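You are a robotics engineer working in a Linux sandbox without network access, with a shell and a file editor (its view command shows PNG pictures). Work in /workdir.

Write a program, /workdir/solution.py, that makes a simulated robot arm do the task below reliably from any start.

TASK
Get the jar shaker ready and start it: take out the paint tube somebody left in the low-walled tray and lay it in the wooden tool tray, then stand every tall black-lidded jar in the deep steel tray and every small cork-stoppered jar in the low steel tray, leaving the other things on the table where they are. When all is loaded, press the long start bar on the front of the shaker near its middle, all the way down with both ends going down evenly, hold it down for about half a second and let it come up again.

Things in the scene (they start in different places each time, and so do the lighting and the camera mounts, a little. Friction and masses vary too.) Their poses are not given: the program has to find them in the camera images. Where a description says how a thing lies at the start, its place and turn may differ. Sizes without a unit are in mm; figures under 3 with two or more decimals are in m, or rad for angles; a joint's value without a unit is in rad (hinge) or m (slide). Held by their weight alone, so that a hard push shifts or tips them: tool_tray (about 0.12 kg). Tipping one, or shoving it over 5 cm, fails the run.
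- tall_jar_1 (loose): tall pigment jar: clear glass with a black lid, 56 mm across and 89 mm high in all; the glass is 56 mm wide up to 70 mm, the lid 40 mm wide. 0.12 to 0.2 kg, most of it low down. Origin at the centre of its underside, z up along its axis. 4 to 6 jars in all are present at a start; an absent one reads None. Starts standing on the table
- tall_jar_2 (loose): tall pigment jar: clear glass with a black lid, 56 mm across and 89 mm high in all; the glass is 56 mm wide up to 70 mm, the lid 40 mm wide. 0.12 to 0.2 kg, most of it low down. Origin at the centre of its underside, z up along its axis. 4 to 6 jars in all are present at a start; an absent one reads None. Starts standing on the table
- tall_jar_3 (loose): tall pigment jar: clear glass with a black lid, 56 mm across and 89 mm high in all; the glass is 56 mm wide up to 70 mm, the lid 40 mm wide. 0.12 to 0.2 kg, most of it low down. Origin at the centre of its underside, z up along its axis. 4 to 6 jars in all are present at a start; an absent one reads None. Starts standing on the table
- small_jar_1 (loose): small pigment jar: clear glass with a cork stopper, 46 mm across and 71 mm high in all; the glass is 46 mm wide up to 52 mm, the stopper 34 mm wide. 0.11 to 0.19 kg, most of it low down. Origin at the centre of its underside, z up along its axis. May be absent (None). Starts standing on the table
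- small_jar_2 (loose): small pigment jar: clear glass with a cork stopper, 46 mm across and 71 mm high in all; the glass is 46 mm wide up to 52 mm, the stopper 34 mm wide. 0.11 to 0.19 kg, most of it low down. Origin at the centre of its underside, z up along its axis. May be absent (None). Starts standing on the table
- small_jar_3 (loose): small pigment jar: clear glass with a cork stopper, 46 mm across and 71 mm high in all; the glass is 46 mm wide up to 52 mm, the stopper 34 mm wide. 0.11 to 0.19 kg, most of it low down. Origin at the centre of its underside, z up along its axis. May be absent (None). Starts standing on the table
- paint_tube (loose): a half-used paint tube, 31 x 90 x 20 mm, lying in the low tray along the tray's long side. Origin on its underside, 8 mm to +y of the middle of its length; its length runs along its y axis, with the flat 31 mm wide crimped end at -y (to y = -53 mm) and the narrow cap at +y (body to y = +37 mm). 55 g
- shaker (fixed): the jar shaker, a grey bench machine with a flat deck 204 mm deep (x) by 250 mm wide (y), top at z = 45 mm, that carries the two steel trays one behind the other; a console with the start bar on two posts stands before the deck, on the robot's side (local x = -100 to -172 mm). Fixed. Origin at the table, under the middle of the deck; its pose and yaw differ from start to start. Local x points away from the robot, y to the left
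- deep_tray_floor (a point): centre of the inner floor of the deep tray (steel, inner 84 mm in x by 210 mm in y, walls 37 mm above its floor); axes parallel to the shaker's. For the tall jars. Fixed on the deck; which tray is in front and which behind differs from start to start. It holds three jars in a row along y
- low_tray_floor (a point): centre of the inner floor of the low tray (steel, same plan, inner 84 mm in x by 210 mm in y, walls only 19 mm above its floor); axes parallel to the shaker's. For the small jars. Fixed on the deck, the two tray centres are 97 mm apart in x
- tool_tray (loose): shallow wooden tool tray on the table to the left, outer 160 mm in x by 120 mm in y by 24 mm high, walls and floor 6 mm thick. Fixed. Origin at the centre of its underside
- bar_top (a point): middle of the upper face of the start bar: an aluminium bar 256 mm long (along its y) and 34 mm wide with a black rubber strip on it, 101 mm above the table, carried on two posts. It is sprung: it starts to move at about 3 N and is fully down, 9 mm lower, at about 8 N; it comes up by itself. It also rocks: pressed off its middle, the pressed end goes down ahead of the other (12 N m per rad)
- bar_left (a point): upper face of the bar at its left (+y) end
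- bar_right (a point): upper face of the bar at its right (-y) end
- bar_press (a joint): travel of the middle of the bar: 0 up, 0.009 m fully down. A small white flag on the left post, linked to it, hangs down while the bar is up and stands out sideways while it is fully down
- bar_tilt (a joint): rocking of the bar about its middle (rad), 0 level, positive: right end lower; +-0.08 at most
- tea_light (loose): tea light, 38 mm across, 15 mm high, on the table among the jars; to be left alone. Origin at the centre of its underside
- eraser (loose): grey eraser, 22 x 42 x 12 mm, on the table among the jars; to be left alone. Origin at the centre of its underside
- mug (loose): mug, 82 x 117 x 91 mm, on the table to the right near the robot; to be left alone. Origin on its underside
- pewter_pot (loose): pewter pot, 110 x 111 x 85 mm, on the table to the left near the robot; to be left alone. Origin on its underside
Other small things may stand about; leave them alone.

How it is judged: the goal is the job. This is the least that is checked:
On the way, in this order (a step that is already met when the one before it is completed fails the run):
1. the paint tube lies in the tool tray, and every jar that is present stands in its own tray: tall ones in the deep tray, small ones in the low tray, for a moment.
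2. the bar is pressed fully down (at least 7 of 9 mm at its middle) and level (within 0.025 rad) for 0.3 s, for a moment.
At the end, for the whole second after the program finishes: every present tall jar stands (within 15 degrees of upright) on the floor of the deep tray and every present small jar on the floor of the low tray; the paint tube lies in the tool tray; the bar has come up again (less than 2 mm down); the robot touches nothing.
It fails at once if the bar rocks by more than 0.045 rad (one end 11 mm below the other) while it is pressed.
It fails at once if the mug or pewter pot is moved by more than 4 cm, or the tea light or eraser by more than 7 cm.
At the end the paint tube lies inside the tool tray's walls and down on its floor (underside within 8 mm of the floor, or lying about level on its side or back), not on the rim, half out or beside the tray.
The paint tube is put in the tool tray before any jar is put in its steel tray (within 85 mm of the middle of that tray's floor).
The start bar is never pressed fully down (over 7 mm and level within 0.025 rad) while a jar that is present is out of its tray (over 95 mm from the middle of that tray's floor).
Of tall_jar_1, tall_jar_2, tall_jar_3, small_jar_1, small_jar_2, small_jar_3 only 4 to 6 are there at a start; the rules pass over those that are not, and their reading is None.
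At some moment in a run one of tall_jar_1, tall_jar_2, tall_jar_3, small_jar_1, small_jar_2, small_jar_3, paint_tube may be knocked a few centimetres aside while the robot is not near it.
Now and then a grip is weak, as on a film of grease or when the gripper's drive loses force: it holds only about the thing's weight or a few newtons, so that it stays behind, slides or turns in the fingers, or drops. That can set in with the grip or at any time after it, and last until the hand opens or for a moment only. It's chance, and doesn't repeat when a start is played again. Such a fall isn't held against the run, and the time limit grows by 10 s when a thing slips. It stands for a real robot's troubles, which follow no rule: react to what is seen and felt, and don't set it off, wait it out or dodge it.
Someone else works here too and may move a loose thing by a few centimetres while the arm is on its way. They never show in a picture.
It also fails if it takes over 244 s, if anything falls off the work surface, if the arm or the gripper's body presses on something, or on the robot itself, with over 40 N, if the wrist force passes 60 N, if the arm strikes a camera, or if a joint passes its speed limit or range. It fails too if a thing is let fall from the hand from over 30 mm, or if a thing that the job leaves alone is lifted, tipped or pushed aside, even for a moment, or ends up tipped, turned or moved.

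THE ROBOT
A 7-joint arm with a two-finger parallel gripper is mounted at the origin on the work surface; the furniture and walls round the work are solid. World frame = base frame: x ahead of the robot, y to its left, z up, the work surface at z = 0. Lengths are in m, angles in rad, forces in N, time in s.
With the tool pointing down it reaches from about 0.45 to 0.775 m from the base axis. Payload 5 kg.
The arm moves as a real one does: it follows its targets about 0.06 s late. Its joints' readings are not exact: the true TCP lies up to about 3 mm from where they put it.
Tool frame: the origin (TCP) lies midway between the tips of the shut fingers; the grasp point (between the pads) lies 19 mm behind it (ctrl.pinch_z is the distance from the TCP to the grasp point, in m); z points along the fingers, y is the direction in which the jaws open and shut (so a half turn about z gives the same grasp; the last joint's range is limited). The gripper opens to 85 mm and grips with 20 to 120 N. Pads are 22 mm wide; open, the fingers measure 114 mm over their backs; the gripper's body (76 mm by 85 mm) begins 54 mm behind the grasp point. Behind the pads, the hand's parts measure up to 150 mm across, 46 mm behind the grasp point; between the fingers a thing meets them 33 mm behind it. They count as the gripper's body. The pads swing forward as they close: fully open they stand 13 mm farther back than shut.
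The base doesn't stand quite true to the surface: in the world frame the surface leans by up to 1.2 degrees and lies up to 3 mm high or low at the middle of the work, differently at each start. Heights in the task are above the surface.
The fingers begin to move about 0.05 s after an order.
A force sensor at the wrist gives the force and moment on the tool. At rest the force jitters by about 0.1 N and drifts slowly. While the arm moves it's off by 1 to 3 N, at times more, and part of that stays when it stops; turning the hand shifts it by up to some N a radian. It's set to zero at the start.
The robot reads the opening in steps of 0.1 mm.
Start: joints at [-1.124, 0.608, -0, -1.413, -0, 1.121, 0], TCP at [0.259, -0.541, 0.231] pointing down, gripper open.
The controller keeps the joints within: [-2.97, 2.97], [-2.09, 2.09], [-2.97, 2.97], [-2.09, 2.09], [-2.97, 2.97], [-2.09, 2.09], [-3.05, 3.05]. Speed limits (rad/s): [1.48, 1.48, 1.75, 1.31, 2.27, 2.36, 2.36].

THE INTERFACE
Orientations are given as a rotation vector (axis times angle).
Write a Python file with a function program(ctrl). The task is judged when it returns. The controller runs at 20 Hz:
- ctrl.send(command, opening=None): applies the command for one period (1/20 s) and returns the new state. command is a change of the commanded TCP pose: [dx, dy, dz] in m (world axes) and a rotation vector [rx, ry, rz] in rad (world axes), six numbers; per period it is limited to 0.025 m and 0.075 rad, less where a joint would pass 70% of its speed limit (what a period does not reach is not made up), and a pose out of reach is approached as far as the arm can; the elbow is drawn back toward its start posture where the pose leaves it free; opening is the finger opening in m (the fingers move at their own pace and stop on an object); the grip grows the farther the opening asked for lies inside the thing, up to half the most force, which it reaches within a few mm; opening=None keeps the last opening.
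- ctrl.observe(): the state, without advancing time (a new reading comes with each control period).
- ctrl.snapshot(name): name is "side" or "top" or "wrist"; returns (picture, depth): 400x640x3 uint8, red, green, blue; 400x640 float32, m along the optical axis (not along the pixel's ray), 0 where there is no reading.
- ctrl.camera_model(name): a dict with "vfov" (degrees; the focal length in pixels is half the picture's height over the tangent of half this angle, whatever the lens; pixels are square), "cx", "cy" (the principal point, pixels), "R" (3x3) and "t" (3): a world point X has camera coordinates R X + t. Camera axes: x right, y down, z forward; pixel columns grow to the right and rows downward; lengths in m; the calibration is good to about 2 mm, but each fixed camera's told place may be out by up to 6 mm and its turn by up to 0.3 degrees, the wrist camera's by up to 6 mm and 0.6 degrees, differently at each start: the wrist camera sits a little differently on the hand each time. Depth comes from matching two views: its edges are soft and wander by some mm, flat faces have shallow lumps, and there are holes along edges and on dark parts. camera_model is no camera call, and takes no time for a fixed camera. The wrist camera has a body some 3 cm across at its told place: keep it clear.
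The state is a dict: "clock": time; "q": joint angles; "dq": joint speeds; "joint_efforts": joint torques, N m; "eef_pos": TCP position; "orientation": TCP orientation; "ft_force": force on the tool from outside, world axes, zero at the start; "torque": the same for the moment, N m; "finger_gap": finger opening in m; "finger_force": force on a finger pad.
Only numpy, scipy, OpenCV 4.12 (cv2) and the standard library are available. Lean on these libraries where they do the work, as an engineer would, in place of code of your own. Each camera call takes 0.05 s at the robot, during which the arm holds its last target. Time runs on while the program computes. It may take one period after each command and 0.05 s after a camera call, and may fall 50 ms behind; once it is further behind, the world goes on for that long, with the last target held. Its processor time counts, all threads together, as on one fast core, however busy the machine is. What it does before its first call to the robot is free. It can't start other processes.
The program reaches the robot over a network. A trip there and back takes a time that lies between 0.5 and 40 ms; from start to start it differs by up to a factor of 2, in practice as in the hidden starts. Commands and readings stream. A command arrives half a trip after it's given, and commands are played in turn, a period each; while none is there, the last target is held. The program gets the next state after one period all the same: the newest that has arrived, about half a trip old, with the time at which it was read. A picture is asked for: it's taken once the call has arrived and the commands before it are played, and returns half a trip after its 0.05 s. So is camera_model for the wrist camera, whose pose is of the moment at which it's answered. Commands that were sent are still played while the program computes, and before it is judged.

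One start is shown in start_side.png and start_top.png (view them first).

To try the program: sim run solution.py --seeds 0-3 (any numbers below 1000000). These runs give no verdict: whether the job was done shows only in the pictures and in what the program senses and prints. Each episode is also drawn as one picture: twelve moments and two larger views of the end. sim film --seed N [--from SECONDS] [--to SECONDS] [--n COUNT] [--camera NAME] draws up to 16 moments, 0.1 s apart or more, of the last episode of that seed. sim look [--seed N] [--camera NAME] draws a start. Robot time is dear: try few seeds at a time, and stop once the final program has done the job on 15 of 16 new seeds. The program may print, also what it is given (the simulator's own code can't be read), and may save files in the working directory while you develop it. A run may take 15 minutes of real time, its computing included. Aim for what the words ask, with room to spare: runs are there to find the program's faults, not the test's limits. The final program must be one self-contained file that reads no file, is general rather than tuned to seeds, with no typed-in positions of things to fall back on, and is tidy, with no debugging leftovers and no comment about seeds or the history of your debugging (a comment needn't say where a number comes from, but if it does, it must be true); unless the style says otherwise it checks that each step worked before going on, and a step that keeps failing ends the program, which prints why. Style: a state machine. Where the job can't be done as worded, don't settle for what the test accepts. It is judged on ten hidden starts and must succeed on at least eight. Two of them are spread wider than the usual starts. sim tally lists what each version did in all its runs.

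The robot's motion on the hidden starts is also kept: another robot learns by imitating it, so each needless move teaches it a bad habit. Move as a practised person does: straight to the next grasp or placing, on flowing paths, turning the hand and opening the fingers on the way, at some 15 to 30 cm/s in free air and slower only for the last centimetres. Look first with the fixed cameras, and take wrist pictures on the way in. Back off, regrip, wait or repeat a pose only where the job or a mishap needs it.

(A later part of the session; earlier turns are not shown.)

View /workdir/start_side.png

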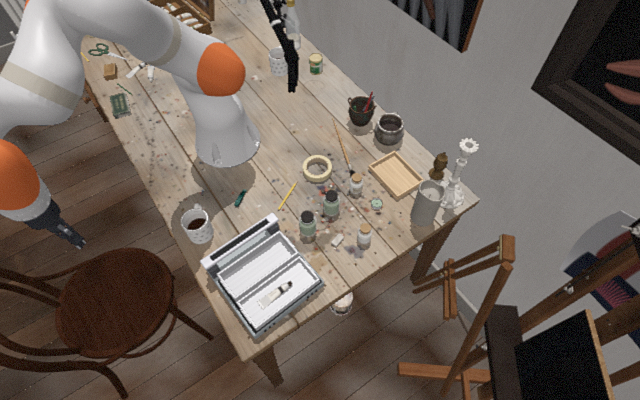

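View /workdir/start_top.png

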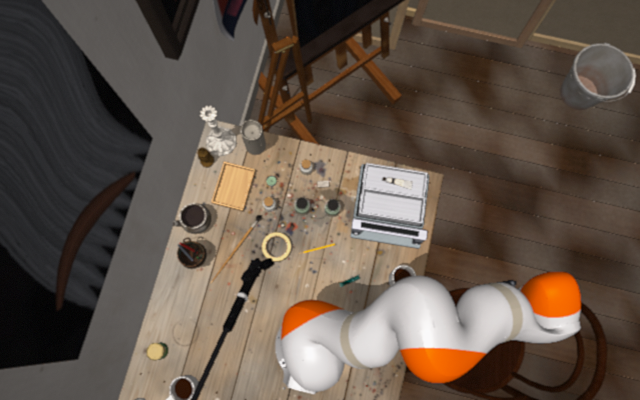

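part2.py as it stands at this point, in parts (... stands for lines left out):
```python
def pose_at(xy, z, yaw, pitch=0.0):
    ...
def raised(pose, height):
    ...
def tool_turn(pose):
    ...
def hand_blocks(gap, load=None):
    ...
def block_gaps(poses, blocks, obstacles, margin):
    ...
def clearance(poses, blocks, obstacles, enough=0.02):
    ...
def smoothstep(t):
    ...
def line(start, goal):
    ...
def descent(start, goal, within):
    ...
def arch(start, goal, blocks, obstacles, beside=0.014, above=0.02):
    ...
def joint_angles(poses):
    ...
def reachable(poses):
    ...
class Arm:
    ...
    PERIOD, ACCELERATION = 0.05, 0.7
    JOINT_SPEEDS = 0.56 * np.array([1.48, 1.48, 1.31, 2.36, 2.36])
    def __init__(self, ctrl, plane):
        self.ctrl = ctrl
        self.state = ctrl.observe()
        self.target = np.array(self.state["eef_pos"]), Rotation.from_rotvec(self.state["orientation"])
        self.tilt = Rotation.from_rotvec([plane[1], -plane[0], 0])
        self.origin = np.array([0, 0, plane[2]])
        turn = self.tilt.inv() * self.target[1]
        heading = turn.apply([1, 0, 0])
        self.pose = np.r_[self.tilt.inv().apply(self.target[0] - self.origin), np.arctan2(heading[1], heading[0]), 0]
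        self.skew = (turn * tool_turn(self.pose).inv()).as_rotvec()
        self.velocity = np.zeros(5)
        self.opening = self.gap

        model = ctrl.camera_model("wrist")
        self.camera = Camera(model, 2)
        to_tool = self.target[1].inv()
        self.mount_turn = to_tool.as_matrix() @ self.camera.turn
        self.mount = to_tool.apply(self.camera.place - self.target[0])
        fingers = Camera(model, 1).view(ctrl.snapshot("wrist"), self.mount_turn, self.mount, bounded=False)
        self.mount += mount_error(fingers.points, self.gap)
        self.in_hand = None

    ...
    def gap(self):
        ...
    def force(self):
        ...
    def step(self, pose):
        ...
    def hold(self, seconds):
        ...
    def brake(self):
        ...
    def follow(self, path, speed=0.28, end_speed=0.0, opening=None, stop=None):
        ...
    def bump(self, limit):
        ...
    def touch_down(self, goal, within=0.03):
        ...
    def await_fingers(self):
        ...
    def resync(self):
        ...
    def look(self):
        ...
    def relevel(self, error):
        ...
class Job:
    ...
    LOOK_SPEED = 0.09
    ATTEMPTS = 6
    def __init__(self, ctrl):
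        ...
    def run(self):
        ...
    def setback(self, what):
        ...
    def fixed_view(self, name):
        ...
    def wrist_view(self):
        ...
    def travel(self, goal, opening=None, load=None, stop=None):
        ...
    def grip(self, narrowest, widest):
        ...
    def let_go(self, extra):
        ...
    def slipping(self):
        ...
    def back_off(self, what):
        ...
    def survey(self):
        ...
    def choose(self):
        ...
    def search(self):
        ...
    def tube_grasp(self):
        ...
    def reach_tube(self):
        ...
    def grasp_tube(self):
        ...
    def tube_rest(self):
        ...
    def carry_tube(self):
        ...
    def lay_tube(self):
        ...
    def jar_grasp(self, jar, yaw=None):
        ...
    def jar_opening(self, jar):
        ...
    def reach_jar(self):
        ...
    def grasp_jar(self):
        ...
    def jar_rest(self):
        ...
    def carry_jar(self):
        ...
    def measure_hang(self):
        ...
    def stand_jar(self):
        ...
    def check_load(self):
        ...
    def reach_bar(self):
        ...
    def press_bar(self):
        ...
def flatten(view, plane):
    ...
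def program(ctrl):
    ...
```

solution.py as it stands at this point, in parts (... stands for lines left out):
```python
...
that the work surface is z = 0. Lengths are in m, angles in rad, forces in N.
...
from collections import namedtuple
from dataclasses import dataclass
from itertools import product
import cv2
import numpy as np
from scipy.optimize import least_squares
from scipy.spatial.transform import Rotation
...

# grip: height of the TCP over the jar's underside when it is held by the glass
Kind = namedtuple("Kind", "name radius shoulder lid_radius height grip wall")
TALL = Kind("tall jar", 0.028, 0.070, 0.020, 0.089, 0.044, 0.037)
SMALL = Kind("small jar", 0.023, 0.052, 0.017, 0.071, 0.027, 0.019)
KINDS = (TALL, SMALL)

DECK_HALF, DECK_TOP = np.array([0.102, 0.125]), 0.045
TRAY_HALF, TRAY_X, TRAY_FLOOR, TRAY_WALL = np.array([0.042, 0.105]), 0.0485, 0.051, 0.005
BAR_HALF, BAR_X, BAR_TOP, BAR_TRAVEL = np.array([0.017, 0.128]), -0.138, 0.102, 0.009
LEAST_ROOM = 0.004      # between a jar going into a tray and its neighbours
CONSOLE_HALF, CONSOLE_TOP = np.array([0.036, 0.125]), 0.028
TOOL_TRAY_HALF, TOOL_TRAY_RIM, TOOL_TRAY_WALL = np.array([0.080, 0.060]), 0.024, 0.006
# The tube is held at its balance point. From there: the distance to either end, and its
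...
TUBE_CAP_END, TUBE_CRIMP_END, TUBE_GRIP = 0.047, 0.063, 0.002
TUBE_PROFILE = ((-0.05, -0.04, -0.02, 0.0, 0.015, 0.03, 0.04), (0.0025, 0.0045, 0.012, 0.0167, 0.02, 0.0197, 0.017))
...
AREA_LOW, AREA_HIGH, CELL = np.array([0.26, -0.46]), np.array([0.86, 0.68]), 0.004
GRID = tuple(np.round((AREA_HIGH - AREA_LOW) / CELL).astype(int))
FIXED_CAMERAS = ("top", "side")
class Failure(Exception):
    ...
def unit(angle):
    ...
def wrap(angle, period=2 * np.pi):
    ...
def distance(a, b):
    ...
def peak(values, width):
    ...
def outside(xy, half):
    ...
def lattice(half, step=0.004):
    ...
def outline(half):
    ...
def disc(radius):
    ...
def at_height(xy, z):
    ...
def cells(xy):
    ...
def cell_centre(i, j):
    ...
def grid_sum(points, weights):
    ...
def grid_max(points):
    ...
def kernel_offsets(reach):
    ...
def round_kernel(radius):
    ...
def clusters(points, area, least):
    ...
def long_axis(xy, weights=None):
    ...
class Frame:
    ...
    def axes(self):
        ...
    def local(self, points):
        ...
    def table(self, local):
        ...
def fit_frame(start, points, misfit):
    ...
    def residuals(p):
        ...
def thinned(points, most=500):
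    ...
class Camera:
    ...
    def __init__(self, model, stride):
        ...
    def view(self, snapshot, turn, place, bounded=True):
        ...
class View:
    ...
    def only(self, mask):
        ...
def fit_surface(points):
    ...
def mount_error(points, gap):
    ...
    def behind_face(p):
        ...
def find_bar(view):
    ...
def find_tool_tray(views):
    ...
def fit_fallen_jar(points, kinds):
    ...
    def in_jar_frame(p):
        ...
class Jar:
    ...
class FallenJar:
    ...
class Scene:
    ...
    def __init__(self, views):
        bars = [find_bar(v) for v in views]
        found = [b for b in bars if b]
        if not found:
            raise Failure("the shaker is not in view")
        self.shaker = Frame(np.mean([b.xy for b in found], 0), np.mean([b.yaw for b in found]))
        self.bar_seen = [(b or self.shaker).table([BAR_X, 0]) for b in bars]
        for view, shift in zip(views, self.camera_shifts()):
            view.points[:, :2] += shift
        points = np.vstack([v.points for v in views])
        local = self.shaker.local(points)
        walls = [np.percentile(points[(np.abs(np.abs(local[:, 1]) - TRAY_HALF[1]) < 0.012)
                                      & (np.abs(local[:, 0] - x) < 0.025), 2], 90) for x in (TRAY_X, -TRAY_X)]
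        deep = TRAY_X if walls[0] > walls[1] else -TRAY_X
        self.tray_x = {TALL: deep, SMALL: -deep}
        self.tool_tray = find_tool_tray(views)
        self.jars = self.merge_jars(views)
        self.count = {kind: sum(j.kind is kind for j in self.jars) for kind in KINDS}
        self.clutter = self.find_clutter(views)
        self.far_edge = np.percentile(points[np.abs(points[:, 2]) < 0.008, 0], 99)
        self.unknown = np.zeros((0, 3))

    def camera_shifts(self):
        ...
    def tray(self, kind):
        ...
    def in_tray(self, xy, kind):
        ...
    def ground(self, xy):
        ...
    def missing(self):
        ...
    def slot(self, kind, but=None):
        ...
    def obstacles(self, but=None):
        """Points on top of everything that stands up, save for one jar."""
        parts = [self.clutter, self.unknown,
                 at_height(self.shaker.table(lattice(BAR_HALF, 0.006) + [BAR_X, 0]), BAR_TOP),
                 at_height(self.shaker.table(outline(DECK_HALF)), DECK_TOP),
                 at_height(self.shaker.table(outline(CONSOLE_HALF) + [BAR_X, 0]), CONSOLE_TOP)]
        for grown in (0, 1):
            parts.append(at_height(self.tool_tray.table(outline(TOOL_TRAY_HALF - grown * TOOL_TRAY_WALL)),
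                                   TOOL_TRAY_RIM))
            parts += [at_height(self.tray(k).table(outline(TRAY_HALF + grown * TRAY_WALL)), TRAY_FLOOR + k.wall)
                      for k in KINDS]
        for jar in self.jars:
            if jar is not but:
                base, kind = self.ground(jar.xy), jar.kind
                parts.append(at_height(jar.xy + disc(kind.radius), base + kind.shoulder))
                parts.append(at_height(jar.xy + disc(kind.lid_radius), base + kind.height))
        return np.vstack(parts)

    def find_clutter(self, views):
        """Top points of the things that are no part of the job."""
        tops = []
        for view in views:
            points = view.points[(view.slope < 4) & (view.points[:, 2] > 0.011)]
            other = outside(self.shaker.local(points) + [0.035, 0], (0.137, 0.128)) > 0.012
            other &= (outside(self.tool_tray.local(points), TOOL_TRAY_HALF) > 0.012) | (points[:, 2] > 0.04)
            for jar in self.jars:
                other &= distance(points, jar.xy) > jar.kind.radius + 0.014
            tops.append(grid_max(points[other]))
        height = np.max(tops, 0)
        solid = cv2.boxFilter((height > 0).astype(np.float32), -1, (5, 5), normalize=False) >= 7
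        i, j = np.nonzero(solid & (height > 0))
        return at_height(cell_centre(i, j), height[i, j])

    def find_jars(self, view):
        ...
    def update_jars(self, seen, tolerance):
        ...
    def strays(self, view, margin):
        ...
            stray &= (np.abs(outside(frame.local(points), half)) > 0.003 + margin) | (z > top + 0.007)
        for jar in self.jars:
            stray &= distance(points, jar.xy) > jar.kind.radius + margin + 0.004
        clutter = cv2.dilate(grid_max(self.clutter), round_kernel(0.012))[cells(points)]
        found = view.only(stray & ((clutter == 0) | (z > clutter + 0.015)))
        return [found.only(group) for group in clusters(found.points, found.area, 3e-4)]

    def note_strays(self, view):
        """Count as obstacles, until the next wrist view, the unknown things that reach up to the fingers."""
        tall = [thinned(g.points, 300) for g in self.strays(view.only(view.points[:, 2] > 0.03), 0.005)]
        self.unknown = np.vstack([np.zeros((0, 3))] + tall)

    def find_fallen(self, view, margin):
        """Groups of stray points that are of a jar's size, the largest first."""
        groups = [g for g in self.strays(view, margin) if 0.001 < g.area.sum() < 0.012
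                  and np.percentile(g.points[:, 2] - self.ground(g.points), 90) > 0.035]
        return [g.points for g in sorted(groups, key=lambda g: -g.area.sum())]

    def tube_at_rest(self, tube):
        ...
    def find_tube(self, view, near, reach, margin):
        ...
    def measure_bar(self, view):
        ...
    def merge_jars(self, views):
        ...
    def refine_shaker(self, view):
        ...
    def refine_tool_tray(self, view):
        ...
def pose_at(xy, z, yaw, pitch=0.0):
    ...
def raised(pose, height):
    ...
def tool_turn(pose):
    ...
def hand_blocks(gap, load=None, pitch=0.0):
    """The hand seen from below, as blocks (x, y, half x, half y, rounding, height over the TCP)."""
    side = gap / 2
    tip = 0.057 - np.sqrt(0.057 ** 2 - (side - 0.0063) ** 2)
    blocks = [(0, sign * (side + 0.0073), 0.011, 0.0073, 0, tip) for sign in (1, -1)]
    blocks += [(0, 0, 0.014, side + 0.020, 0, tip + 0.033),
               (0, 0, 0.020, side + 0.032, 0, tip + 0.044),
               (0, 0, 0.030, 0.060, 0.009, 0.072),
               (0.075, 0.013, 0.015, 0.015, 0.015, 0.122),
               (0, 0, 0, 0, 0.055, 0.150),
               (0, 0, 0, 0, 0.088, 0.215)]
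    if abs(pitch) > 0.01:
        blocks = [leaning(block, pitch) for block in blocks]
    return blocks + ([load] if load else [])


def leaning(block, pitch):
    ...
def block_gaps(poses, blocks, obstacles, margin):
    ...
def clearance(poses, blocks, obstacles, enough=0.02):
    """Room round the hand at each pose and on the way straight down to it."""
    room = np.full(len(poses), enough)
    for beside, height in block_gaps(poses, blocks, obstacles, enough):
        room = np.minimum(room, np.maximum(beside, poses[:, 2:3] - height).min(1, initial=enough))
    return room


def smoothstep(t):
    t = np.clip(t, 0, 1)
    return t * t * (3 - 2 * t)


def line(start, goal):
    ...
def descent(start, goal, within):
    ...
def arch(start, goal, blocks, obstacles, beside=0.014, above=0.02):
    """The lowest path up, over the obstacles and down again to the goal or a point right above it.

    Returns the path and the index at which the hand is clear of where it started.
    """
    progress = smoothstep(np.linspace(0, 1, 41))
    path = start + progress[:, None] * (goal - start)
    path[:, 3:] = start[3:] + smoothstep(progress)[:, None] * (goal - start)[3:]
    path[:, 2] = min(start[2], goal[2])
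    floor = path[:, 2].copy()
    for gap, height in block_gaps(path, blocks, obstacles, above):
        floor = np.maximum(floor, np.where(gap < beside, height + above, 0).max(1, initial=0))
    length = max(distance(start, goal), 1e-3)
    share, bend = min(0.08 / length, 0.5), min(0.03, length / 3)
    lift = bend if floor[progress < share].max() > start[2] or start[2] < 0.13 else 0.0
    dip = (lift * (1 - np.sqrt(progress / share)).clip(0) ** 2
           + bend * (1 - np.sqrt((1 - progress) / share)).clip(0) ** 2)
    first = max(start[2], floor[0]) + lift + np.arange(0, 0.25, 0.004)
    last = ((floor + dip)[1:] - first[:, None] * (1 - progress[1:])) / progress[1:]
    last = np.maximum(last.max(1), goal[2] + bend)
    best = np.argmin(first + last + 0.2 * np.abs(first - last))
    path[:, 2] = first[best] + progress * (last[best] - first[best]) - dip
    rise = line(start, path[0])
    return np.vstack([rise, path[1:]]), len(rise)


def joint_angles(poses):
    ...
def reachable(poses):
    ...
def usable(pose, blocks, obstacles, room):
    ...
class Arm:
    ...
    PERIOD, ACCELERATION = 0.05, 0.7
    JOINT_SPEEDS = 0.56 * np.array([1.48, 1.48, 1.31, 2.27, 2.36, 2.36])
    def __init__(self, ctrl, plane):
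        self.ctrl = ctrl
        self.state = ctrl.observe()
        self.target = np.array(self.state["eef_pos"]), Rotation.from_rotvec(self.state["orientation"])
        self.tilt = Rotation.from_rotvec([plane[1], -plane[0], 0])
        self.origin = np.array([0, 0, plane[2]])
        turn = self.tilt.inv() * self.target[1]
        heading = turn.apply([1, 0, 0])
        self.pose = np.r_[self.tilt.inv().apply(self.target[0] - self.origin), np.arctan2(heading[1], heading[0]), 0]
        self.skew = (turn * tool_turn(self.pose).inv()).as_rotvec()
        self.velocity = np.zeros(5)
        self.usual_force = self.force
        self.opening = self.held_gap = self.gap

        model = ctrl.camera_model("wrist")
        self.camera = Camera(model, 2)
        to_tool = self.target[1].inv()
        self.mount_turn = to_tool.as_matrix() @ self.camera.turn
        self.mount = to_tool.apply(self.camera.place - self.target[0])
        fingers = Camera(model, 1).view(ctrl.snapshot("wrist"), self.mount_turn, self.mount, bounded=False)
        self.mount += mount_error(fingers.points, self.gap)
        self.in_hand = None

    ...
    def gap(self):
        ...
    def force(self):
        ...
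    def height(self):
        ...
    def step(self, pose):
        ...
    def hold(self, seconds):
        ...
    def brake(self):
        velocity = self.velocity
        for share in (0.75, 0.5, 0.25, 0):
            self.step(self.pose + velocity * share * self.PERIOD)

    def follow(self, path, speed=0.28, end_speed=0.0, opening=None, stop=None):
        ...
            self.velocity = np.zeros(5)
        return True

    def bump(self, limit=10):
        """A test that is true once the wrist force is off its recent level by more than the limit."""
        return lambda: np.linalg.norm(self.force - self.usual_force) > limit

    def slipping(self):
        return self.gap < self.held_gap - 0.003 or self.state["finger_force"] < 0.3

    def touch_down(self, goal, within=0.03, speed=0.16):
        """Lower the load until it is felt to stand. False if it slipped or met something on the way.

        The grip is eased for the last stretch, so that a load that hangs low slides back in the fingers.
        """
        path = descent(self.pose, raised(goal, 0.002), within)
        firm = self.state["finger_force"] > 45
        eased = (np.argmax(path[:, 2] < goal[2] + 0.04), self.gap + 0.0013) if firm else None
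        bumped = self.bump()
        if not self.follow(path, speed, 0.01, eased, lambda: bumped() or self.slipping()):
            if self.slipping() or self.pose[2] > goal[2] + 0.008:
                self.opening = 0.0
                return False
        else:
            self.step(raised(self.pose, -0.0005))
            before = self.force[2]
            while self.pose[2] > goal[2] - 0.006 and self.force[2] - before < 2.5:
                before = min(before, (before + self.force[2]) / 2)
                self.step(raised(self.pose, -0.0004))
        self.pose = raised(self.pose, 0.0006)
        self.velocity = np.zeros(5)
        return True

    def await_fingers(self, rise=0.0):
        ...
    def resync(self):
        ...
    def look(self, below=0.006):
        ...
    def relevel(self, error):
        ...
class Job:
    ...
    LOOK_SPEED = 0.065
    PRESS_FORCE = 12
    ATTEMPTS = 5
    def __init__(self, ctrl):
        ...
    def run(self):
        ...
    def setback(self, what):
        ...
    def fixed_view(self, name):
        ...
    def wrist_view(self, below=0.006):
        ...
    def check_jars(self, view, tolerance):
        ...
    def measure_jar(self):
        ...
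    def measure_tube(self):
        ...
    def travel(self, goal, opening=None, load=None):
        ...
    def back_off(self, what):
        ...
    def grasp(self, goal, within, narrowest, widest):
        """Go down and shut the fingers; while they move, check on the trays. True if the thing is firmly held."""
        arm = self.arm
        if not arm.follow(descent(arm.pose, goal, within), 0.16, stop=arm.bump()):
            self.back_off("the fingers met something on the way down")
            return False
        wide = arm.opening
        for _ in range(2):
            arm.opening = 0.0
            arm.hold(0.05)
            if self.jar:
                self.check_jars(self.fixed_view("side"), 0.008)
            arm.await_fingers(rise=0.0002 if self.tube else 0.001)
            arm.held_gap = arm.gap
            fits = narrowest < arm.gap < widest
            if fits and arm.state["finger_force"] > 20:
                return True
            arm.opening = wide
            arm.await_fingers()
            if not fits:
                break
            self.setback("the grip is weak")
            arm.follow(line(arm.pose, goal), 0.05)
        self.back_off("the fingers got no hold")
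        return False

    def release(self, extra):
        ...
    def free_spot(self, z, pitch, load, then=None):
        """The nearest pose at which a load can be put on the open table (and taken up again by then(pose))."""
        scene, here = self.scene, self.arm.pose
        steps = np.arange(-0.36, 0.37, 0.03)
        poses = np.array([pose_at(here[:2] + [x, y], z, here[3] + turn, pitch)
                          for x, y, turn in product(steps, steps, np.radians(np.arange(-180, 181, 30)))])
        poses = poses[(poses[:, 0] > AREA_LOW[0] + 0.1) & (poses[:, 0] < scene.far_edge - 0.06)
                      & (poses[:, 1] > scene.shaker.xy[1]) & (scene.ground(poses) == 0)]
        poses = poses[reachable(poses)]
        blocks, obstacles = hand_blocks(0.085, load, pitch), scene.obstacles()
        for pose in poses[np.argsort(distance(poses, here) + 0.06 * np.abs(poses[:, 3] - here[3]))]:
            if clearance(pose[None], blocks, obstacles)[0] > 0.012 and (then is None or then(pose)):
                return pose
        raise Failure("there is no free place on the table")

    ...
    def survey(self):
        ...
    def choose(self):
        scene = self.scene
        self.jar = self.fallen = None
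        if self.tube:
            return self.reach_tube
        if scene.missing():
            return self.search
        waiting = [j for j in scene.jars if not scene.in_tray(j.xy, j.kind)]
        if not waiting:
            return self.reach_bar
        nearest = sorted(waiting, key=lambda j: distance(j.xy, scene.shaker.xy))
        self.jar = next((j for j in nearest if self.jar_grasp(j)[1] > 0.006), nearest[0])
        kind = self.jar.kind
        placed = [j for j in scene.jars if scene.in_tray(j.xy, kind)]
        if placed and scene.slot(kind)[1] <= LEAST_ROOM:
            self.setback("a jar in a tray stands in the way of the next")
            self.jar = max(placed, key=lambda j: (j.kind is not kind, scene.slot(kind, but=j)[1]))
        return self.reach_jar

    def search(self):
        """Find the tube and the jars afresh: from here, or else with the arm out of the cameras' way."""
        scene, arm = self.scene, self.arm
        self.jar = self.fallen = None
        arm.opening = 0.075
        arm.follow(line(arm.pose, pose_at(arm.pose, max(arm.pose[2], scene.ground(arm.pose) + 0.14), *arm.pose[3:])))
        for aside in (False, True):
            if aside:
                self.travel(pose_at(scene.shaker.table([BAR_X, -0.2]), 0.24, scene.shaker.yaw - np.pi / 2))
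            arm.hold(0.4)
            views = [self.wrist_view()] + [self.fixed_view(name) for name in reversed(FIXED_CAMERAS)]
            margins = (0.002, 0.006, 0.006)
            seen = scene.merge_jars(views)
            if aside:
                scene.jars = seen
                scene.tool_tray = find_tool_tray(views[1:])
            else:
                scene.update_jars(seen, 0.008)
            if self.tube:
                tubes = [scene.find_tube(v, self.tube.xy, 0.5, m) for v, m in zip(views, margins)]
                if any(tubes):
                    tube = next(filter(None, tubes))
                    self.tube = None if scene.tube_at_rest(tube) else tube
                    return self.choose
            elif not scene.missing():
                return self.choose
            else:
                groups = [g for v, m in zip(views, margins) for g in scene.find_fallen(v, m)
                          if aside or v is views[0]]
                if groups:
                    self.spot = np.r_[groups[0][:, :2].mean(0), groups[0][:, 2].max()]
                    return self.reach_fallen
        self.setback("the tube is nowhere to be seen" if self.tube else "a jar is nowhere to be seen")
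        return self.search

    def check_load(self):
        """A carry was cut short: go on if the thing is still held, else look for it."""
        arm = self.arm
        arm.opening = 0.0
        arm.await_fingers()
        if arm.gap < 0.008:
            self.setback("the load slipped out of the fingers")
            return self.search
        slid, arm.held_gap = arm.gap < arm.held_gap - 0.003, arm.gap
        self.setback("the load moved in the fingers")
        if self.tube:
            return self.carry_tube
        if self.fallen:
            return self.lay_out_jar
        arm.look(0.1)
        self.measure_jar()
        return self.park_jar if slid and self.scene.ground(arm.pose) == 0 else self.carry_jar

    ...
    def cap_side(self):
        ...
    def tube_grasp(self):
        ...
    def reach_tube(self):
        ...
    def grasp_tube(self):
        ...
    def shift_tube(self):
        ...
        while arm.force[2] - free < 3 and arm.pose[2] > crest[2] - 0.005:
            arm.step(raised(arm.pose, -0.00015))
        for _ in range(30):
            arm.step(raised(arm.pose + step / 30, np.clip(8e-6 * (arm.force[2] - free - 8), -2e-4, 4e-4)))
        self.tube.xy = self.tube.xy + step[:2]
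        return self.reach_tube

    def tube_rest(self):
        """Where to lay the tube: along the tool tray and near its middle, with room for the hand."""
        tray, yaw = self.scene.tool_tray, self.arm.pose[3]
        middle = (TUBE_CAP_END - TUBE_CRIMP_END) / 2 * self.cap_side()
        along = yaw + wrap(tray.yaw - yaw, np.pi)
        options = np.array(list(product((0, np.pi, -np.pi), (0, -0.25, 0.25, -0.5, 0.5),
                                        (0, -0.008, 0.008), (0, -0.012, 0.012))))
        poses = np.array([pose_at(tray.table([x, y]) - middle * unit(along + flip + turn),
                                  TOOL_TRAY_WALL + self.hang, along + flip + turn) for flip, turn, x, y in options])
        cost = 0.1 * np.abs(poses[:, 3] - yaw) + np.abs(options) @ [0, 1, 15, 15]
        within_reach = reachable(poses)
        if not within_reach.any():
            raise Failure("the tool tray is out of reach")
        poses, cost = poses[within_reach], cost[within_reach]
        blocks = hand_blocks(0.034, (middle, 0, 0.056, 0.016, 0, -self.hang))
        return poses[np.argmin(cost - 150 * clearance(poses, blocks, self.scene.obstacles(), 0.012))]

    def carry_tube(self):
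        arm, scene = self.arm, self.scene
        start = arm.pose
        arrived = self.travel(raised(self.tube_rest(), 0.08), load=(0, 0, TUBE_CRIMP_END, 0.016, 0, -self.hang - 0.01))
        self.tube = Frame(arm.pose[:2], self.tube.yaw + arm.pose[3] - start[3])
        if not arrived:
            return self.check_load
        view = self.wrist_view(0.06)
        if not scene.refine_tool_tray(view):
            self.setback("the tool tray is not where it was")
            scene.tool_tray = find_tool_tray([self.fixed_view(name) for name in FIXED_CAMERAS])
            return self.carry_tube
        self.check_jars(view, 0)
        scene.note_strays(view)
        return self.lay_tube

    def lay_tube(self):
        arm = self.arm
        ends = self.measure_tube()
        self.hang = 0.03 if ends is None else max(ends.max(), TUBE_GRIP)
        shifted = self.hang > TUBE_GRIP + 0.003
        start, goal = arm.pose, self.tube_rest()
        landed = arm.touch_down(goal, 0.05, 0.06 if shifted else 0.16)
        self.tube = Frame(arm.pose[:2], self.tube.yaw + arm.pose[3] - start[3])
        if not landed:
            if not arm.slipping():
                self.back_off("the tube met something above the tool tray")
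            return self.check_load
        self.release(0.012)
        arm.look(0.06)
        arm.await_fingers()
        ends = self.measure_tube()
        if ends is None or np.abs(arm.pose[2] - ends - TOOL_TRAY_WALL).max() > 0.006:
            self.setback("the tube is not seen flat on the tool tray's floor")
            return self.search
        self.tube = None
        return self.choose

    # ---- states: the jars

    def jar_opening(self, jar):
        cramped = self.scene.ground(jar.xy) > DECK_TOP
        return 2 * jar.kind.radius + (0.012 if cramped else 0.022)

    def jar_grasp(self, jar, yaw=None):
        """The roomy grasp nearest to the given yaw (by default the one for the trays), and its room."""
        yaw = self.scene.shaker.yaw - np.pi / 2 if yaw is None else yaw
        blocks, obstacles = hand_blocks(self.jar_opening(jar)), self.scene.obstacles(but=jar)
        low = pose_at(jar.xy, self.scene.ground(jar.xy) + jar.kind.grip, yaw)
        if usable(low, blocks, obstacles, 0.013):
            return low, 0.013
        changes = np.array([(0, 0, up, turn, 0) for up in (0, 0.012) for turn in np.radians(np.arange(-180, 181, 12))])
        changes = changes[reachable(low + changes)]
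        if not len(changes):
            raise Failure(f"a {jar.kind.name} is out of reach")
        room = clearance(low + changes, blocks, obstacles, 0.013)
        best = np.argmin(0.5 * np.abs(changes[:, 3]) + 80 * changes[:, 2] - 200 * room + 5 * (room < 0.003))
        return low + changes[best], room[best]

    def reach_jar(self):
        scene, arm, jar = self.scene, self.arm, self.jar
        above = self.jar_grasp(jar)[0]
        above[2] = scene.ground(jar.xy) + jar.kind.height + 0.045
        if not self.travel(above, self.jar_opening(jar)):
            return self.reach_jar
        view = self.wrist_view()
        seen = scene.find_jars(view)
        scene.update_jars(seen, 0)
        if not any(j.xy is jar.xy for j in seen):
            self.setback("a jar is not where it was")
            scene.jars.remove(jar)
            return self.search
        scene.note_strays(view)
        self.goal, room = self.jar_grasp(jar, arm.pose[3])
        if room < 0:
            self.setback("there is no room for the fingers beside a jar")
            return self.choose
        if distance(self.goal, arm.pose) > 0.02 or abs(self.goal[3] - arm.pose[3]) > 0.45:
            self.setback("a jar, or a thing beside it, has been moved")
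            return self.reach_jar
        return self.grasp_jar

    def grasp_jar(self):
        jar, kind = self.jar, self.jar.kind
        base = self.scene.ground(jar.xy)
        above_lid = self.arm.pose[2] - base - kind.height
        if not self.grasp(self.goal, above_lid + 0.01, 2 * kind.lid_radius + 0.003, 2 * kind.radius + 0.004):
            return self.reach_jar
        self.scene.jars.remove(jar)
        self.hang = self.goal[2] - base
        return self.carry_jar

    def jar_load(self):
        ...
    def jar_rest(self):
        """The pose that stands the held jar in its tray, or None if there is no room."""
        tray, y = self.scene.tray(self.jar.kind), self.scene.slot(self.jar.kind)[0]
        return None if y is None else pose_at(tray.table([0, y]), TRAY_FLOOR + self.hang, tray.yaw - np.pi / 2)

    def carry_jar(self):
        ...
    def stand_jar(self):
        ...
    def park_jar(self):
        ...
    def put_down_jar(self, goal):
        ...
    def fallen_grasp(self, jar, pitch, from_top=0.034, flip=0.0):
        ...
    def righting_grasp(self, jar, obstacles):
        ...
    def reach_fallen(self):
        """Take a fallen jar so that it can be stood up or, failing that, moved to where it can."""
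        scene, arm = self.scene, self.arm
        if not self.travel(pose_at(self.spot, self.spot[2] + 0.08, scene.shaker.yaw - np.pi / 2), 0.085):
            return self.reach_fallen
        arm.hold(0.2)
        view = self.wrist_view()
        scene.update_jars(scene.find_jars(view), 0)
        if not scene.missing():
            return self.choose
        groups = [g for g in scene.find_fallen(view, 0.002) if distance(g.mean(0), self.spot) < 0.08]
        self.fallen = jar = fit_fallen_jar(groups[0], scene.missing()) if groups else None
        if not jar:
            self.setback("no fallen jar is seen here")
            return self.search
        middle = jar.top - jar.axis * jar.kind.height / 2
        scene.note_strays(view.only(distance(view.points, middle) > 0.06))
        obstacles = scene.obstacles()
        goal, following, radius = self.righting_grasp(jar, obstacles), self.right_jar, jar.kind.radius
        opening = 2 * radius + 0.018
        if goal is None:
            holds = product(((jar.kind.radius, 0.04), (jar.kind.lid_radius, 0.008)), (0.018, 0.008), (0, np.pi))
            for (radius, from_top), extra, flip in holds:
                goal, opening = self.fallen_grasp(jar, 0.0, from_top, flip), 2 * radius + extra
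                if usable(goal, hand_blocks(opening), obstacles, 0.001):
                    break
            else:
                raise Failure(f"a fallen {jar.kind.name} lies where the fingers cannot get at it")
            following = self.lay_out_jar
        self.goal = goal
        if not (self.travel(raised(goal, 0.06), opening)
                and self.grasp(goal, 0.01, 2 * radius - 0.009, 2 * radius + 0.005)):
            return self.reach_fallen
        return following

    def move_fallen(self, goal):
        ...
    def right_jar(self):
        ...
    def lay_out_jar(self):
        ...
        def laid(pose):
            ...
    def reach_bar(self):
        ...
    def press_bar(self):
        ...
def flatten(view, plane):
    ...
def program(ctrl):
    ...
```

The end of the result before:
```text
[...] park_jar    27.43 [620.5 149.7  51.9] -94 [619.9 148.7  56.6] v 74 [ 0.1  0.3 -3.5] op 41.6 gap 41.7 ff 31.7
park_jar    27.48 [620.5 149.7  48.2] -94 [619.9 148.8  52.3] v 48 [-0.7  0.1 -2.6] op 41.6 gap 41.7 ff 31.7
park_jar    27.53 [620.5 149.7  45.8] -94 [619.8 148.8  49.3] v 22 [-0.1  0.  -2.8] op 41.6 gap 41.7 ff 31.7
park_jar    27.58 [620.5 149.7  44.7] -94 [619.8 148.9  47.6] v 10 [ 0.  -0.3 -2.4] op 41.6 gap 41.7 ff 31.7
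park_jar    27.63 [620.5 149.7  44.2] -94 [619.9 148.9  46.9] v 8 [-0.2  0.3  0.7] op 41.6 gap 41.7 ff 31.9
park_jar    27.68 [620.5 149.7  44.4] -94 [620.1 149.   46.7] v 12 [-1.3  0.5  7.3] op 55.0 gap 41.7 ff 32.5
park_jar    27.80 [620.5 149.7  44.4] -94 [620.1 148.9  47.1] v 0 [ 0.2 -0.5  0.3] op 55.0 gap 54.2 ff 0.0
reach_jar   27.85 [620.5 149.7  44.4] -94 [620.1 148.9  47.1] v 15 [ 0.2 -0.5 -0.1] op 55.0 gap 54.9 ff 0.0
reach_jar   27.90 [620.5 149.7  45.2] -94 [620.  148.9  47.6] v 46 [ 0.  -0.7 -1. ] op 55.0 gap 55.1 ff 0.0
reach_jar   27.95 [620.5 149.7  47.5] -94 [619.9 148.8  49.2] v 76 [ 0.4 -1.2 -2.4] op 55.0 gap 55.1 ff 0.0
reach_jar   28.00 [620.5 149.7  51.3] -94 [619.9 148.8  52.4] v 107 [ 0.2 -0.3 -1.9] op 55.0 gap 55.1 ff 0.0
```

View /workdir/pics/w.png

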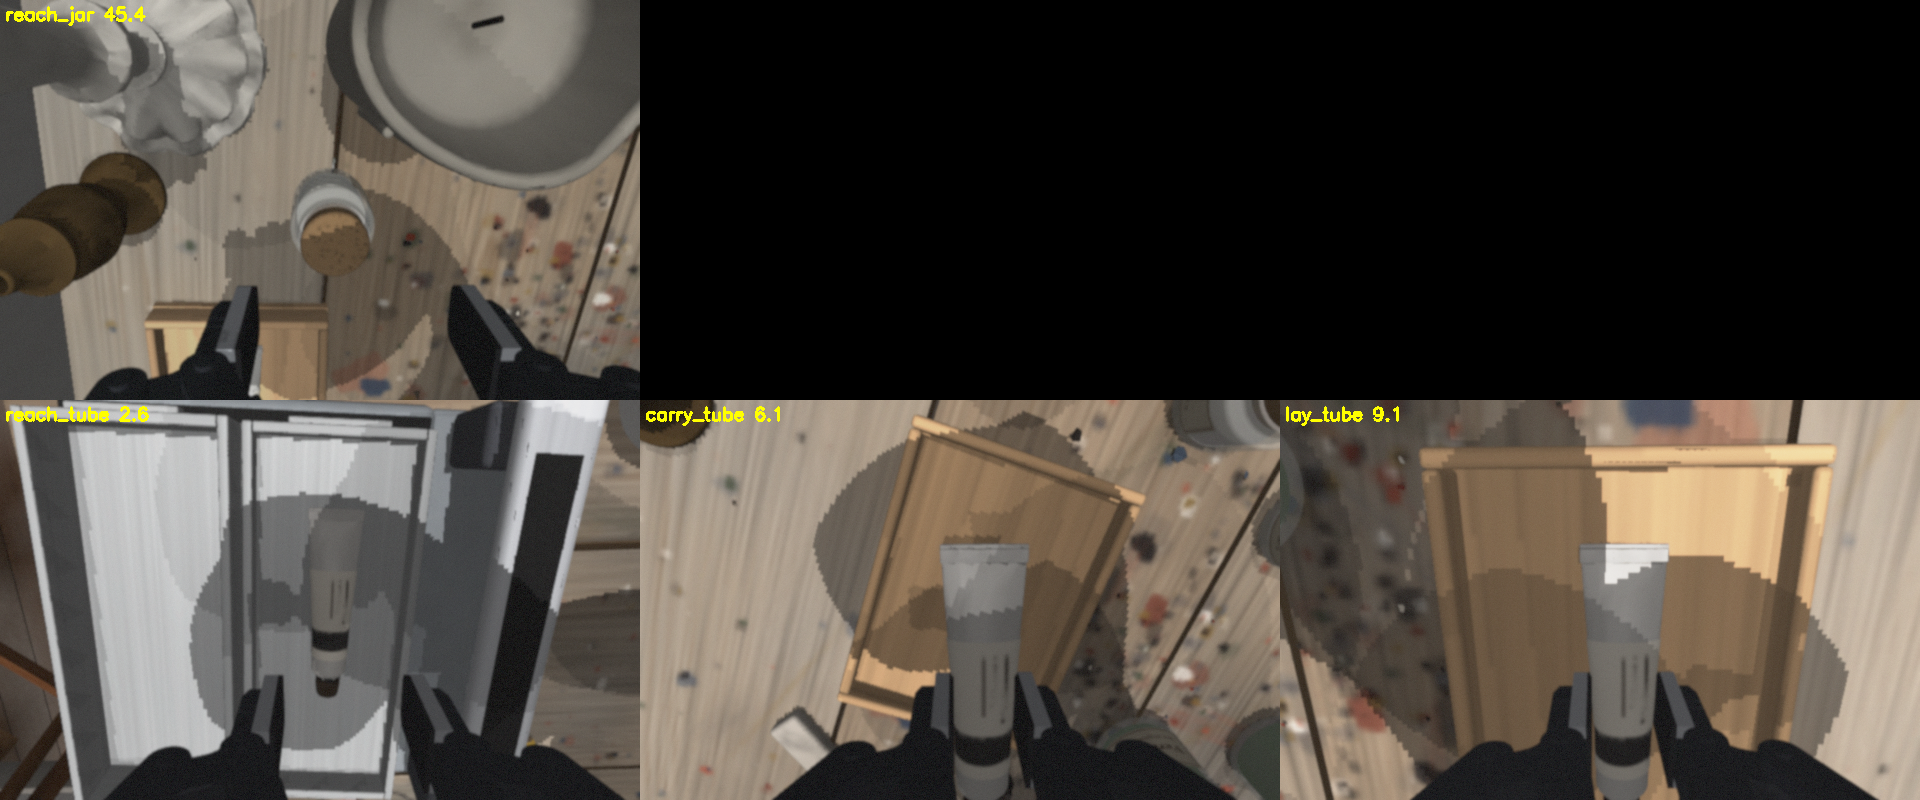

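```bash
cd /workdir; python3 - <<'E'
exec(open('ed.py').read())
rep("""               (0, 0, 0.030, 0.060, 0.009, 0.072),
               (0.075, 0.013, 0.015, 0.015, 0.015, 0.122),
""","""               (0, 0, 0.020, 0.069, 0, 0.072),
               (0, 0, 0.020, 0.025, 0.018, 0.072),
               (0.084, 0.013, 0.008, 0.008, 0.013, 0.122),
""")
rep('''    """The hand seen from below, as blocks (x, y, half x, half y, rounding, height over the TCP)."""''',
'''    """The hand seen from below, as blocks (x, y, half x, half y, rounding, height over the TCP).

    In order: two fingers, three tiers of their links, the body, the camera, the flange, the wrist, the load.
    """''')
rep("    first = max(start[2], floor[0]) + lift","    first = max(start[2] + lift / 2, floor[0]) + lift")
rep("def smoothstep(t):",'''def roomiest(poses, cost, blocks, obstacles, enough):
    """The reachable pose with the best balance of cost and room, and its room."""
    within_reach = reachable(poses)
    if not within_reach.any():
        raise Failure("a place is out of the arm's reach")
    poses, cost = poses[within_reach], cost[within_reach]
    room = clearance(poses, blocks, obstacles, enough)
    best = np.argmin(cost - 200 * room + 5 * (room < 0.002))
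    return poses[best], room[best]


def smoothstep(t):''')
between("    def note_strays","    def find_fallen",'''    def note_surroundings(self, view):
        """Add what a wrist view shows standing on the table, known jars aside, to the obstacles for this move."""
        points = view.points[(view.points[:, 2] > 0.03) & (view.slope < 3)]
        other = outside(self.shaker.local(points) - SHAKER_MIDDLE, SHAKER_HALF) > 0.012
        for jar in self.jars:
            other &= distance(points, jar.xy) > jar.kind.radius + 0.012
        height = grid_max(points[other]) * (grid_sum(points[other], np.ones(other.sum())) > 3)
        i, j = np.nonzero(height)
        self.nearby = at_height(cell_centre(i, j), height[i, j])

''')
s=s.replace("note_strays","note_surroundings").replace("self.unknown","self.nearby")
rep("outside(self.shaker.local(points) + [0.035, 0], (0.137, 0.128))","outside(self.shaker.local(points) - SHAKER_MIDDLE, SHAKER_HALF)")
rep("DECK_HALF, DECK_TOP =","SHAKER_HALF, SHAKER_MIDDLE = np.array([0.137, 0.128]), np.array([-0.035, 0])\nDECK_HALF, DECK_TOP =")
rep("""        for share in (0.75, 0.5, 0.25, 0):""","""        for share in (0.6, 0.25, 0):""")
rep("""    def slipping(self):
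        return self.gap < self.held_gap - 0.003 or self.state["finger_force"] < 0.3
""",'''    def slipping(self):
        """Whether the fingers have closed further on the load, or have lost much of their force."""
        expected = self.held_force if self.opening == 0 else min(self.held_force, 10)
        return self.gap < self.held_gap - 0.003 or self.state["finger_force"] < 0.5 * expected

    def note_grip(self):
        self.held_gap, self.held_force = self.gap, self.state["finger_force"]
''')
rep("self.opening = self.held_gap = self.gap\n","self.opening = self.gap\n        self.held_gap = self.held_force = 0.0\n")
rep("            arm.held_gap = arm.gap\n","            arm.note_grip()\n")
rep("""        if not self.follow(path, speed, 0.01, eased, lambda: bumped() or self.slipping()):
            if self.slipping() or self.pose[2] > goal[2] + 0.008:
                self.opening = 0.0
                return False
""","""        if not self.follow(path, speed, 0.01, eased, lambda: bumped() or self.slipping()):
            if self.pose[2] > goal[2] + 0.008:
                return False
""")
between("        slid, arm.held_gap =","        if self.tube:\n            return self.carry_tube","""        arm.note_grip()
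        self.setback("the grip gave way")
""")
rep("""        return self.park_jar if slid and self.scene.ground(arm.pose) == 0 else self.carry_jar""",
"""        unsafe = self.hang > self.jar.kind.grip + 0.013 or arm.held_force < 20
        return self.park_jar if unsafe and self.scene.ground(arm.pose) == 0 else self.carry_jar""")
rep("""        blocks, obstacles = hand_blocks(0.085, load, pitch), scene.obstacles()
""","""        blocks, obstacles = hand_blocks(min(self.arm.gap + 0.022, 0.085), load, pitch), scene.obstacles()
""")
rep("obstacles)[0] > 0.012 and (then","obstacles)[0] > 0.008 and (then")
rep("""        self.jar = self.fallen = None
        if self.tube:
            return self.reach_tube
""","""        self.jar = self.fallen = None
        scene.nearby = scene.nearby[:0]
        if self.tube:
            return self.reach_tube
""")
rep("""        return self.reach_jar

    def search""","""        self.goal = self.jar_grasp(self.jar)[0]
        return self.reach_jar

    def search""")
between("    def tube_rest(self):","    def carry_tube",'''    def tube_rest(self, seen):
        """Where to lay the tube: along the tool tray and near its middle, with room for the hand.

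        Once the place has been seen from close by, less room will do and turning is dearer.
        """
        tray, yaw = self.scene.tool_tray, self.arm.pose[3]
        middle = (TUBE_CAP_END - TUBE_CRIMP_END) / 2 * self.cap_side()
        along = yaw + wrap(tray.yaw - yaw, np.pi)
        options = np.array(list(product((0, np.pi, -np.pi), (0, -0.25, 0.25, -0.5, 0.5),
                                        (0, -0.008, 0.008), (0, -0.012, 0.012))))
        poses = np.array([pose_at(tray.table([x, y]) - middle * unit(along + flip + turn),
                                  TOOL_TRAY_WALL + self.hang, along + flip + turn) for flip, turn, x, y in options])
        cost = (1.5 if seen else 0.3) * np.abs(poses[:, 3] - yaw) + np.abs(options) @ [0, 1, 15, 15]
        blocks = hand_blocks(0.034, (middle, 0, 0.056, 0.016, 0, -self.hang))
        return roomiest(poses, cost, blocks, self.scene.obstacles(), 0.006 if seen else 0.012)[0]

''')
rep("""        arrived = self.travel(raised(self.tube_rest(), 0.08), load=(0, 0, TUBE_CRIMP_END, 0.016, 0, -self.hang - 0.01))
""","""        above = raised(self.tube_rest(seen=len(scene.nearby) > 0), 0.08)
        arrived = self.travel(above, load=(0, 0, TUBE_CRIMP_END, 0.016, 0, -self.hang - 0.01))
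""")
rep("""        start, goal = arm.pose, self.tube_rest()
        landed = arm.touch_down(goal, 0.05, 0.06 if shifted else 0.16)
""","""        start, goal = arm.pose, self.tube_rest(seen=True)
        if abs(goal[3] - start[3]) > 0.6 or distance(goal, start) > 0.06:
            self.setback("the tool tray, or a thing beside it, has been moved")
            return self.carry_tube
        landed = arm.touch_down(goal, 0.05, 0.16 if self.hang < 0.012 else 0.06)
""")
rep("        shifted = self.hang > TUBE_GRIP + 0.003\n","")
between("    def jar_grasp(self, jar, yaw=None):","    def grasp_jar",'''    def shaker_yaw(self):
        """The yaw that puts the jaws across the trays, whichever way round needs the smaller turn."""
        yaw = self.scene.shaker.yaw
        return yaw + np.pi / 2 * (1 if self.arm.pose[3] > yaw + 0.5 else -1)

    def jar_grasp(self, jar, seen=False):
        """A roomy grasp, and its room. It is near the yaw for the trays or, once seen from close by, the present one."""
        blocks, obstacles = hand_blocks(self.jar_opening(jar)), self.scene.obstacles(but=jar)
        yaw, enough = (self.arm.pose[3], 0.006) if seen else (self.shaker_yaw(), 0.012)
        low = pose_at(jar.xy, self.scene.ground(jar.xy) + jar.kind.grip, yaw)
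        if usable(low, blocks, obstacles, enough):
            return low, enough
        changes = np.array([(0, 0, up, turn, 0) for up in (0, 0.012) for turn in np.radians(np.arange(-300, 301, 10))])
        cost = (1.5 if seen else 0.4) * np.abs(changes[:, 3]) + 80 * changes[:, 2]
        return roomiest(low + changes, cost, blocks, obstacles, enough)

    def reach_jar(self):
        scene, arm, jar = self.scene, self.arm, self.jar
        lid = scene.ground(jar.xy) + jar.kind.height
        if not self.travel(pose_at(jar.xy, lid + 0.045, self.goal[3]), self.jar_opening(jar)):
            return self.reach_jar
        view = self.wrist_view()
        seen = scene.find_jars(view)
        scene.update_jars(seen, 0)
        if not any(j.xy is jar.xy for j in seen):
            self.setback("a jar is not where it was")
            scene.jars.remove(jar)
            return self.search
        scene.note_surroundings(view)
        self.goal, room = self.jar_grasp(jar, seen=True)
        if room < -0.002:
            self.setback("there is no room for the hand beside a jar")
            return self.choose
        way = descent(arm.pose, self.goal, arm.pose[2] - lid + 0.01)[:16:3]
        on_way = clearance(way, hand_blocks(arm.opening), scene.obstacles(but=jar), 0.004).min()
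        if distance(self.goal, arm.pose) > 0.04 or abs(self.goal[3] - arm.pose[3]) > 0.6 or on_way < min(room, 0.003) - 0.001:
            self.setback("a jar, or a thing beside it, has been moved")
            return self.reach_jar
        return self.grasp_jar

''')
rep("TRAY_FLOOR + self.hang, tray.yaw - np.pi / 2)","TRAY_FLOOR + self.hang, self.shaker_yaw())")
s=s.replace("scene.shaker.yaw - np.pi / 2)","self.shaker_yaw())")
done()
E
grep -n "shaker_yaw" solution.py; sim run dev.py --seeds 6,7,9,10
```

```text
1108:                self.travel(pose_at(scene.shaker.table([BAR_X, -0.2]), 0.24, self.shaker_yaw()))
1274:    def shaker_yaw(self):
1282:        yaw, enough = (self.arm.pose[3], 0.006) if seen else (self.shaker_yaw(), 0.012)
1330:        return None if y is None else pose_at(tray.table([0, y]), TRAY_FLOOR + self.hang, self.shaker_yaw())
1399:        if not self.travel(pose_at(self.spot, self.spot[2] + 0.08, self.shaker_yaw()), 0.085):
1477:        self.goal = pose_at(scene.shaker.table([BAR_X, 0]), BAR_TOP, self.shaker_yaw())
seed 6: ran (57.06 s, 0.26 s of it while the program computed)
  peaks (forces smoothed over 0.04 s; joint_speed as a share of its limit): {'wrist_N': 22.8, 'joint_speed': 0.55}; upsets: ['tall_jar_1 knocked at 18.6 s']
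  printed:
    found 3 tall and 3 small jars
    49.6 s: the grip gave way
    done: the bar went down 9.1 mm, rocked 0.001 rad and came up again
    data/r_22557732.pkl survey@0.0 choose@0.4 reach_tube@0.4 grasp_tube@2.7 carry_tube@3.8 lay_tube@7.0 choose@8.2 reach_jar@8.2 grasp_jar@10.7 carry_jar@11.8 stand_jar@13.7 choose@14.8 reach_jar@14.8 grasp_jar@17.0 carry_jar@18.0 stand_jar@19.9 choose@21.3 reach_jar@21.3 grasp_jar@23.6 carry_jar@24.7 stand_jar@27.2 choose@28.3 reach_jar@28.3 grasp_jar@31.0 carry_jar@32.1 stand_jar@34.2 choose@35.6 reach_jar@35.6 grasp_jar@37.9 carry_jar@39.0 stand_jar@41.4 choose@42.8 reach_jar@42.8 grasp_jar@45.6 carry_jar@47.0 check_load@49.6 carry_jar@49.7 stand_jar@50.3 choose@51.5 reach_bar@51.5 press_bar@53.2
    end: [('t', 6, -67), ('t', 7, 1), ('t', 6, 67), ('s', 3, -65), ('s', 4, -1), ('s', 4, 62)]
seed 7: ran (42.78 s, 0.34 s of it while the program computed)
  peaks (forces smoothed over 0.04 s; joint_speed as a share of its limit): {'wrist_N': 22.93, 'joint_speed': 0.49}; upsets: ['small_jar_1 knocked at 27.1 s']
  printed:
    found 2 tall and 3 small jars
    done: the bar went down 10.1 mm, rocked -0.003 rad and came up again
    data/r_22555857.pkl clean, 34 states
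    end: [('t', -1, -43), ('t', 2, 48), ('s', -8, -17), ('s', 0, -62), ('s', 1, 55)]
seed 9: ran (44.38 s, 0.25 s of it while the program computed)
  peaks (forces smoothed over 0.04 s; joint_speed as a share of its limit): {'wrist_N': 16.34, 'joint_speed': 0.56}; upsets: ['tall_jar_1 was moved 22 mm at 8.2 s', 'paint_tube knocked at 35.7 s']
  printed:
    found 3 tall and 1 small jars
    done: the bar went down 9.5 mm, rocked -0.001 rad and came up again
    data/r_22556440.pkl clean, 29 states
    end: [('t', 0, 63), ('t', 1, -3), ('t', 2, -69), ('s', -1, -3)]
seed 10: ran (45.85 s, 0.27 s of it while the program computed)
  peaks (forces smoothed over 0.04 s; joint_speed as a share of its limit): {'wrist_N': 19.44, 'joint_speed': 0.57}; upsets: ['small_jar_1 knocked at 14.9 s']
  printed:
    found 2 tall and 3 small jars
    done: the bar went down 9.4 mm, rocked 0.001 rad and came up again
    data/r_22556286.pkl clean, 34 states
    end: [('t', 2, -48), ('t', 4, 42), ('s', 0, -3), ('s', 1, 58), ('s', 22, -68)]
seed 6 drawn, picture: /workdir/pics/film_29_6.png
seed 7 drawn, picture: /workdir/pics/film_29_7.png
seed 9 drawn, picture: /workdir/pics/film_29_9.png
seed 10 drawn, picture: /workdir/pics/film_29_10.png
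4 run
```

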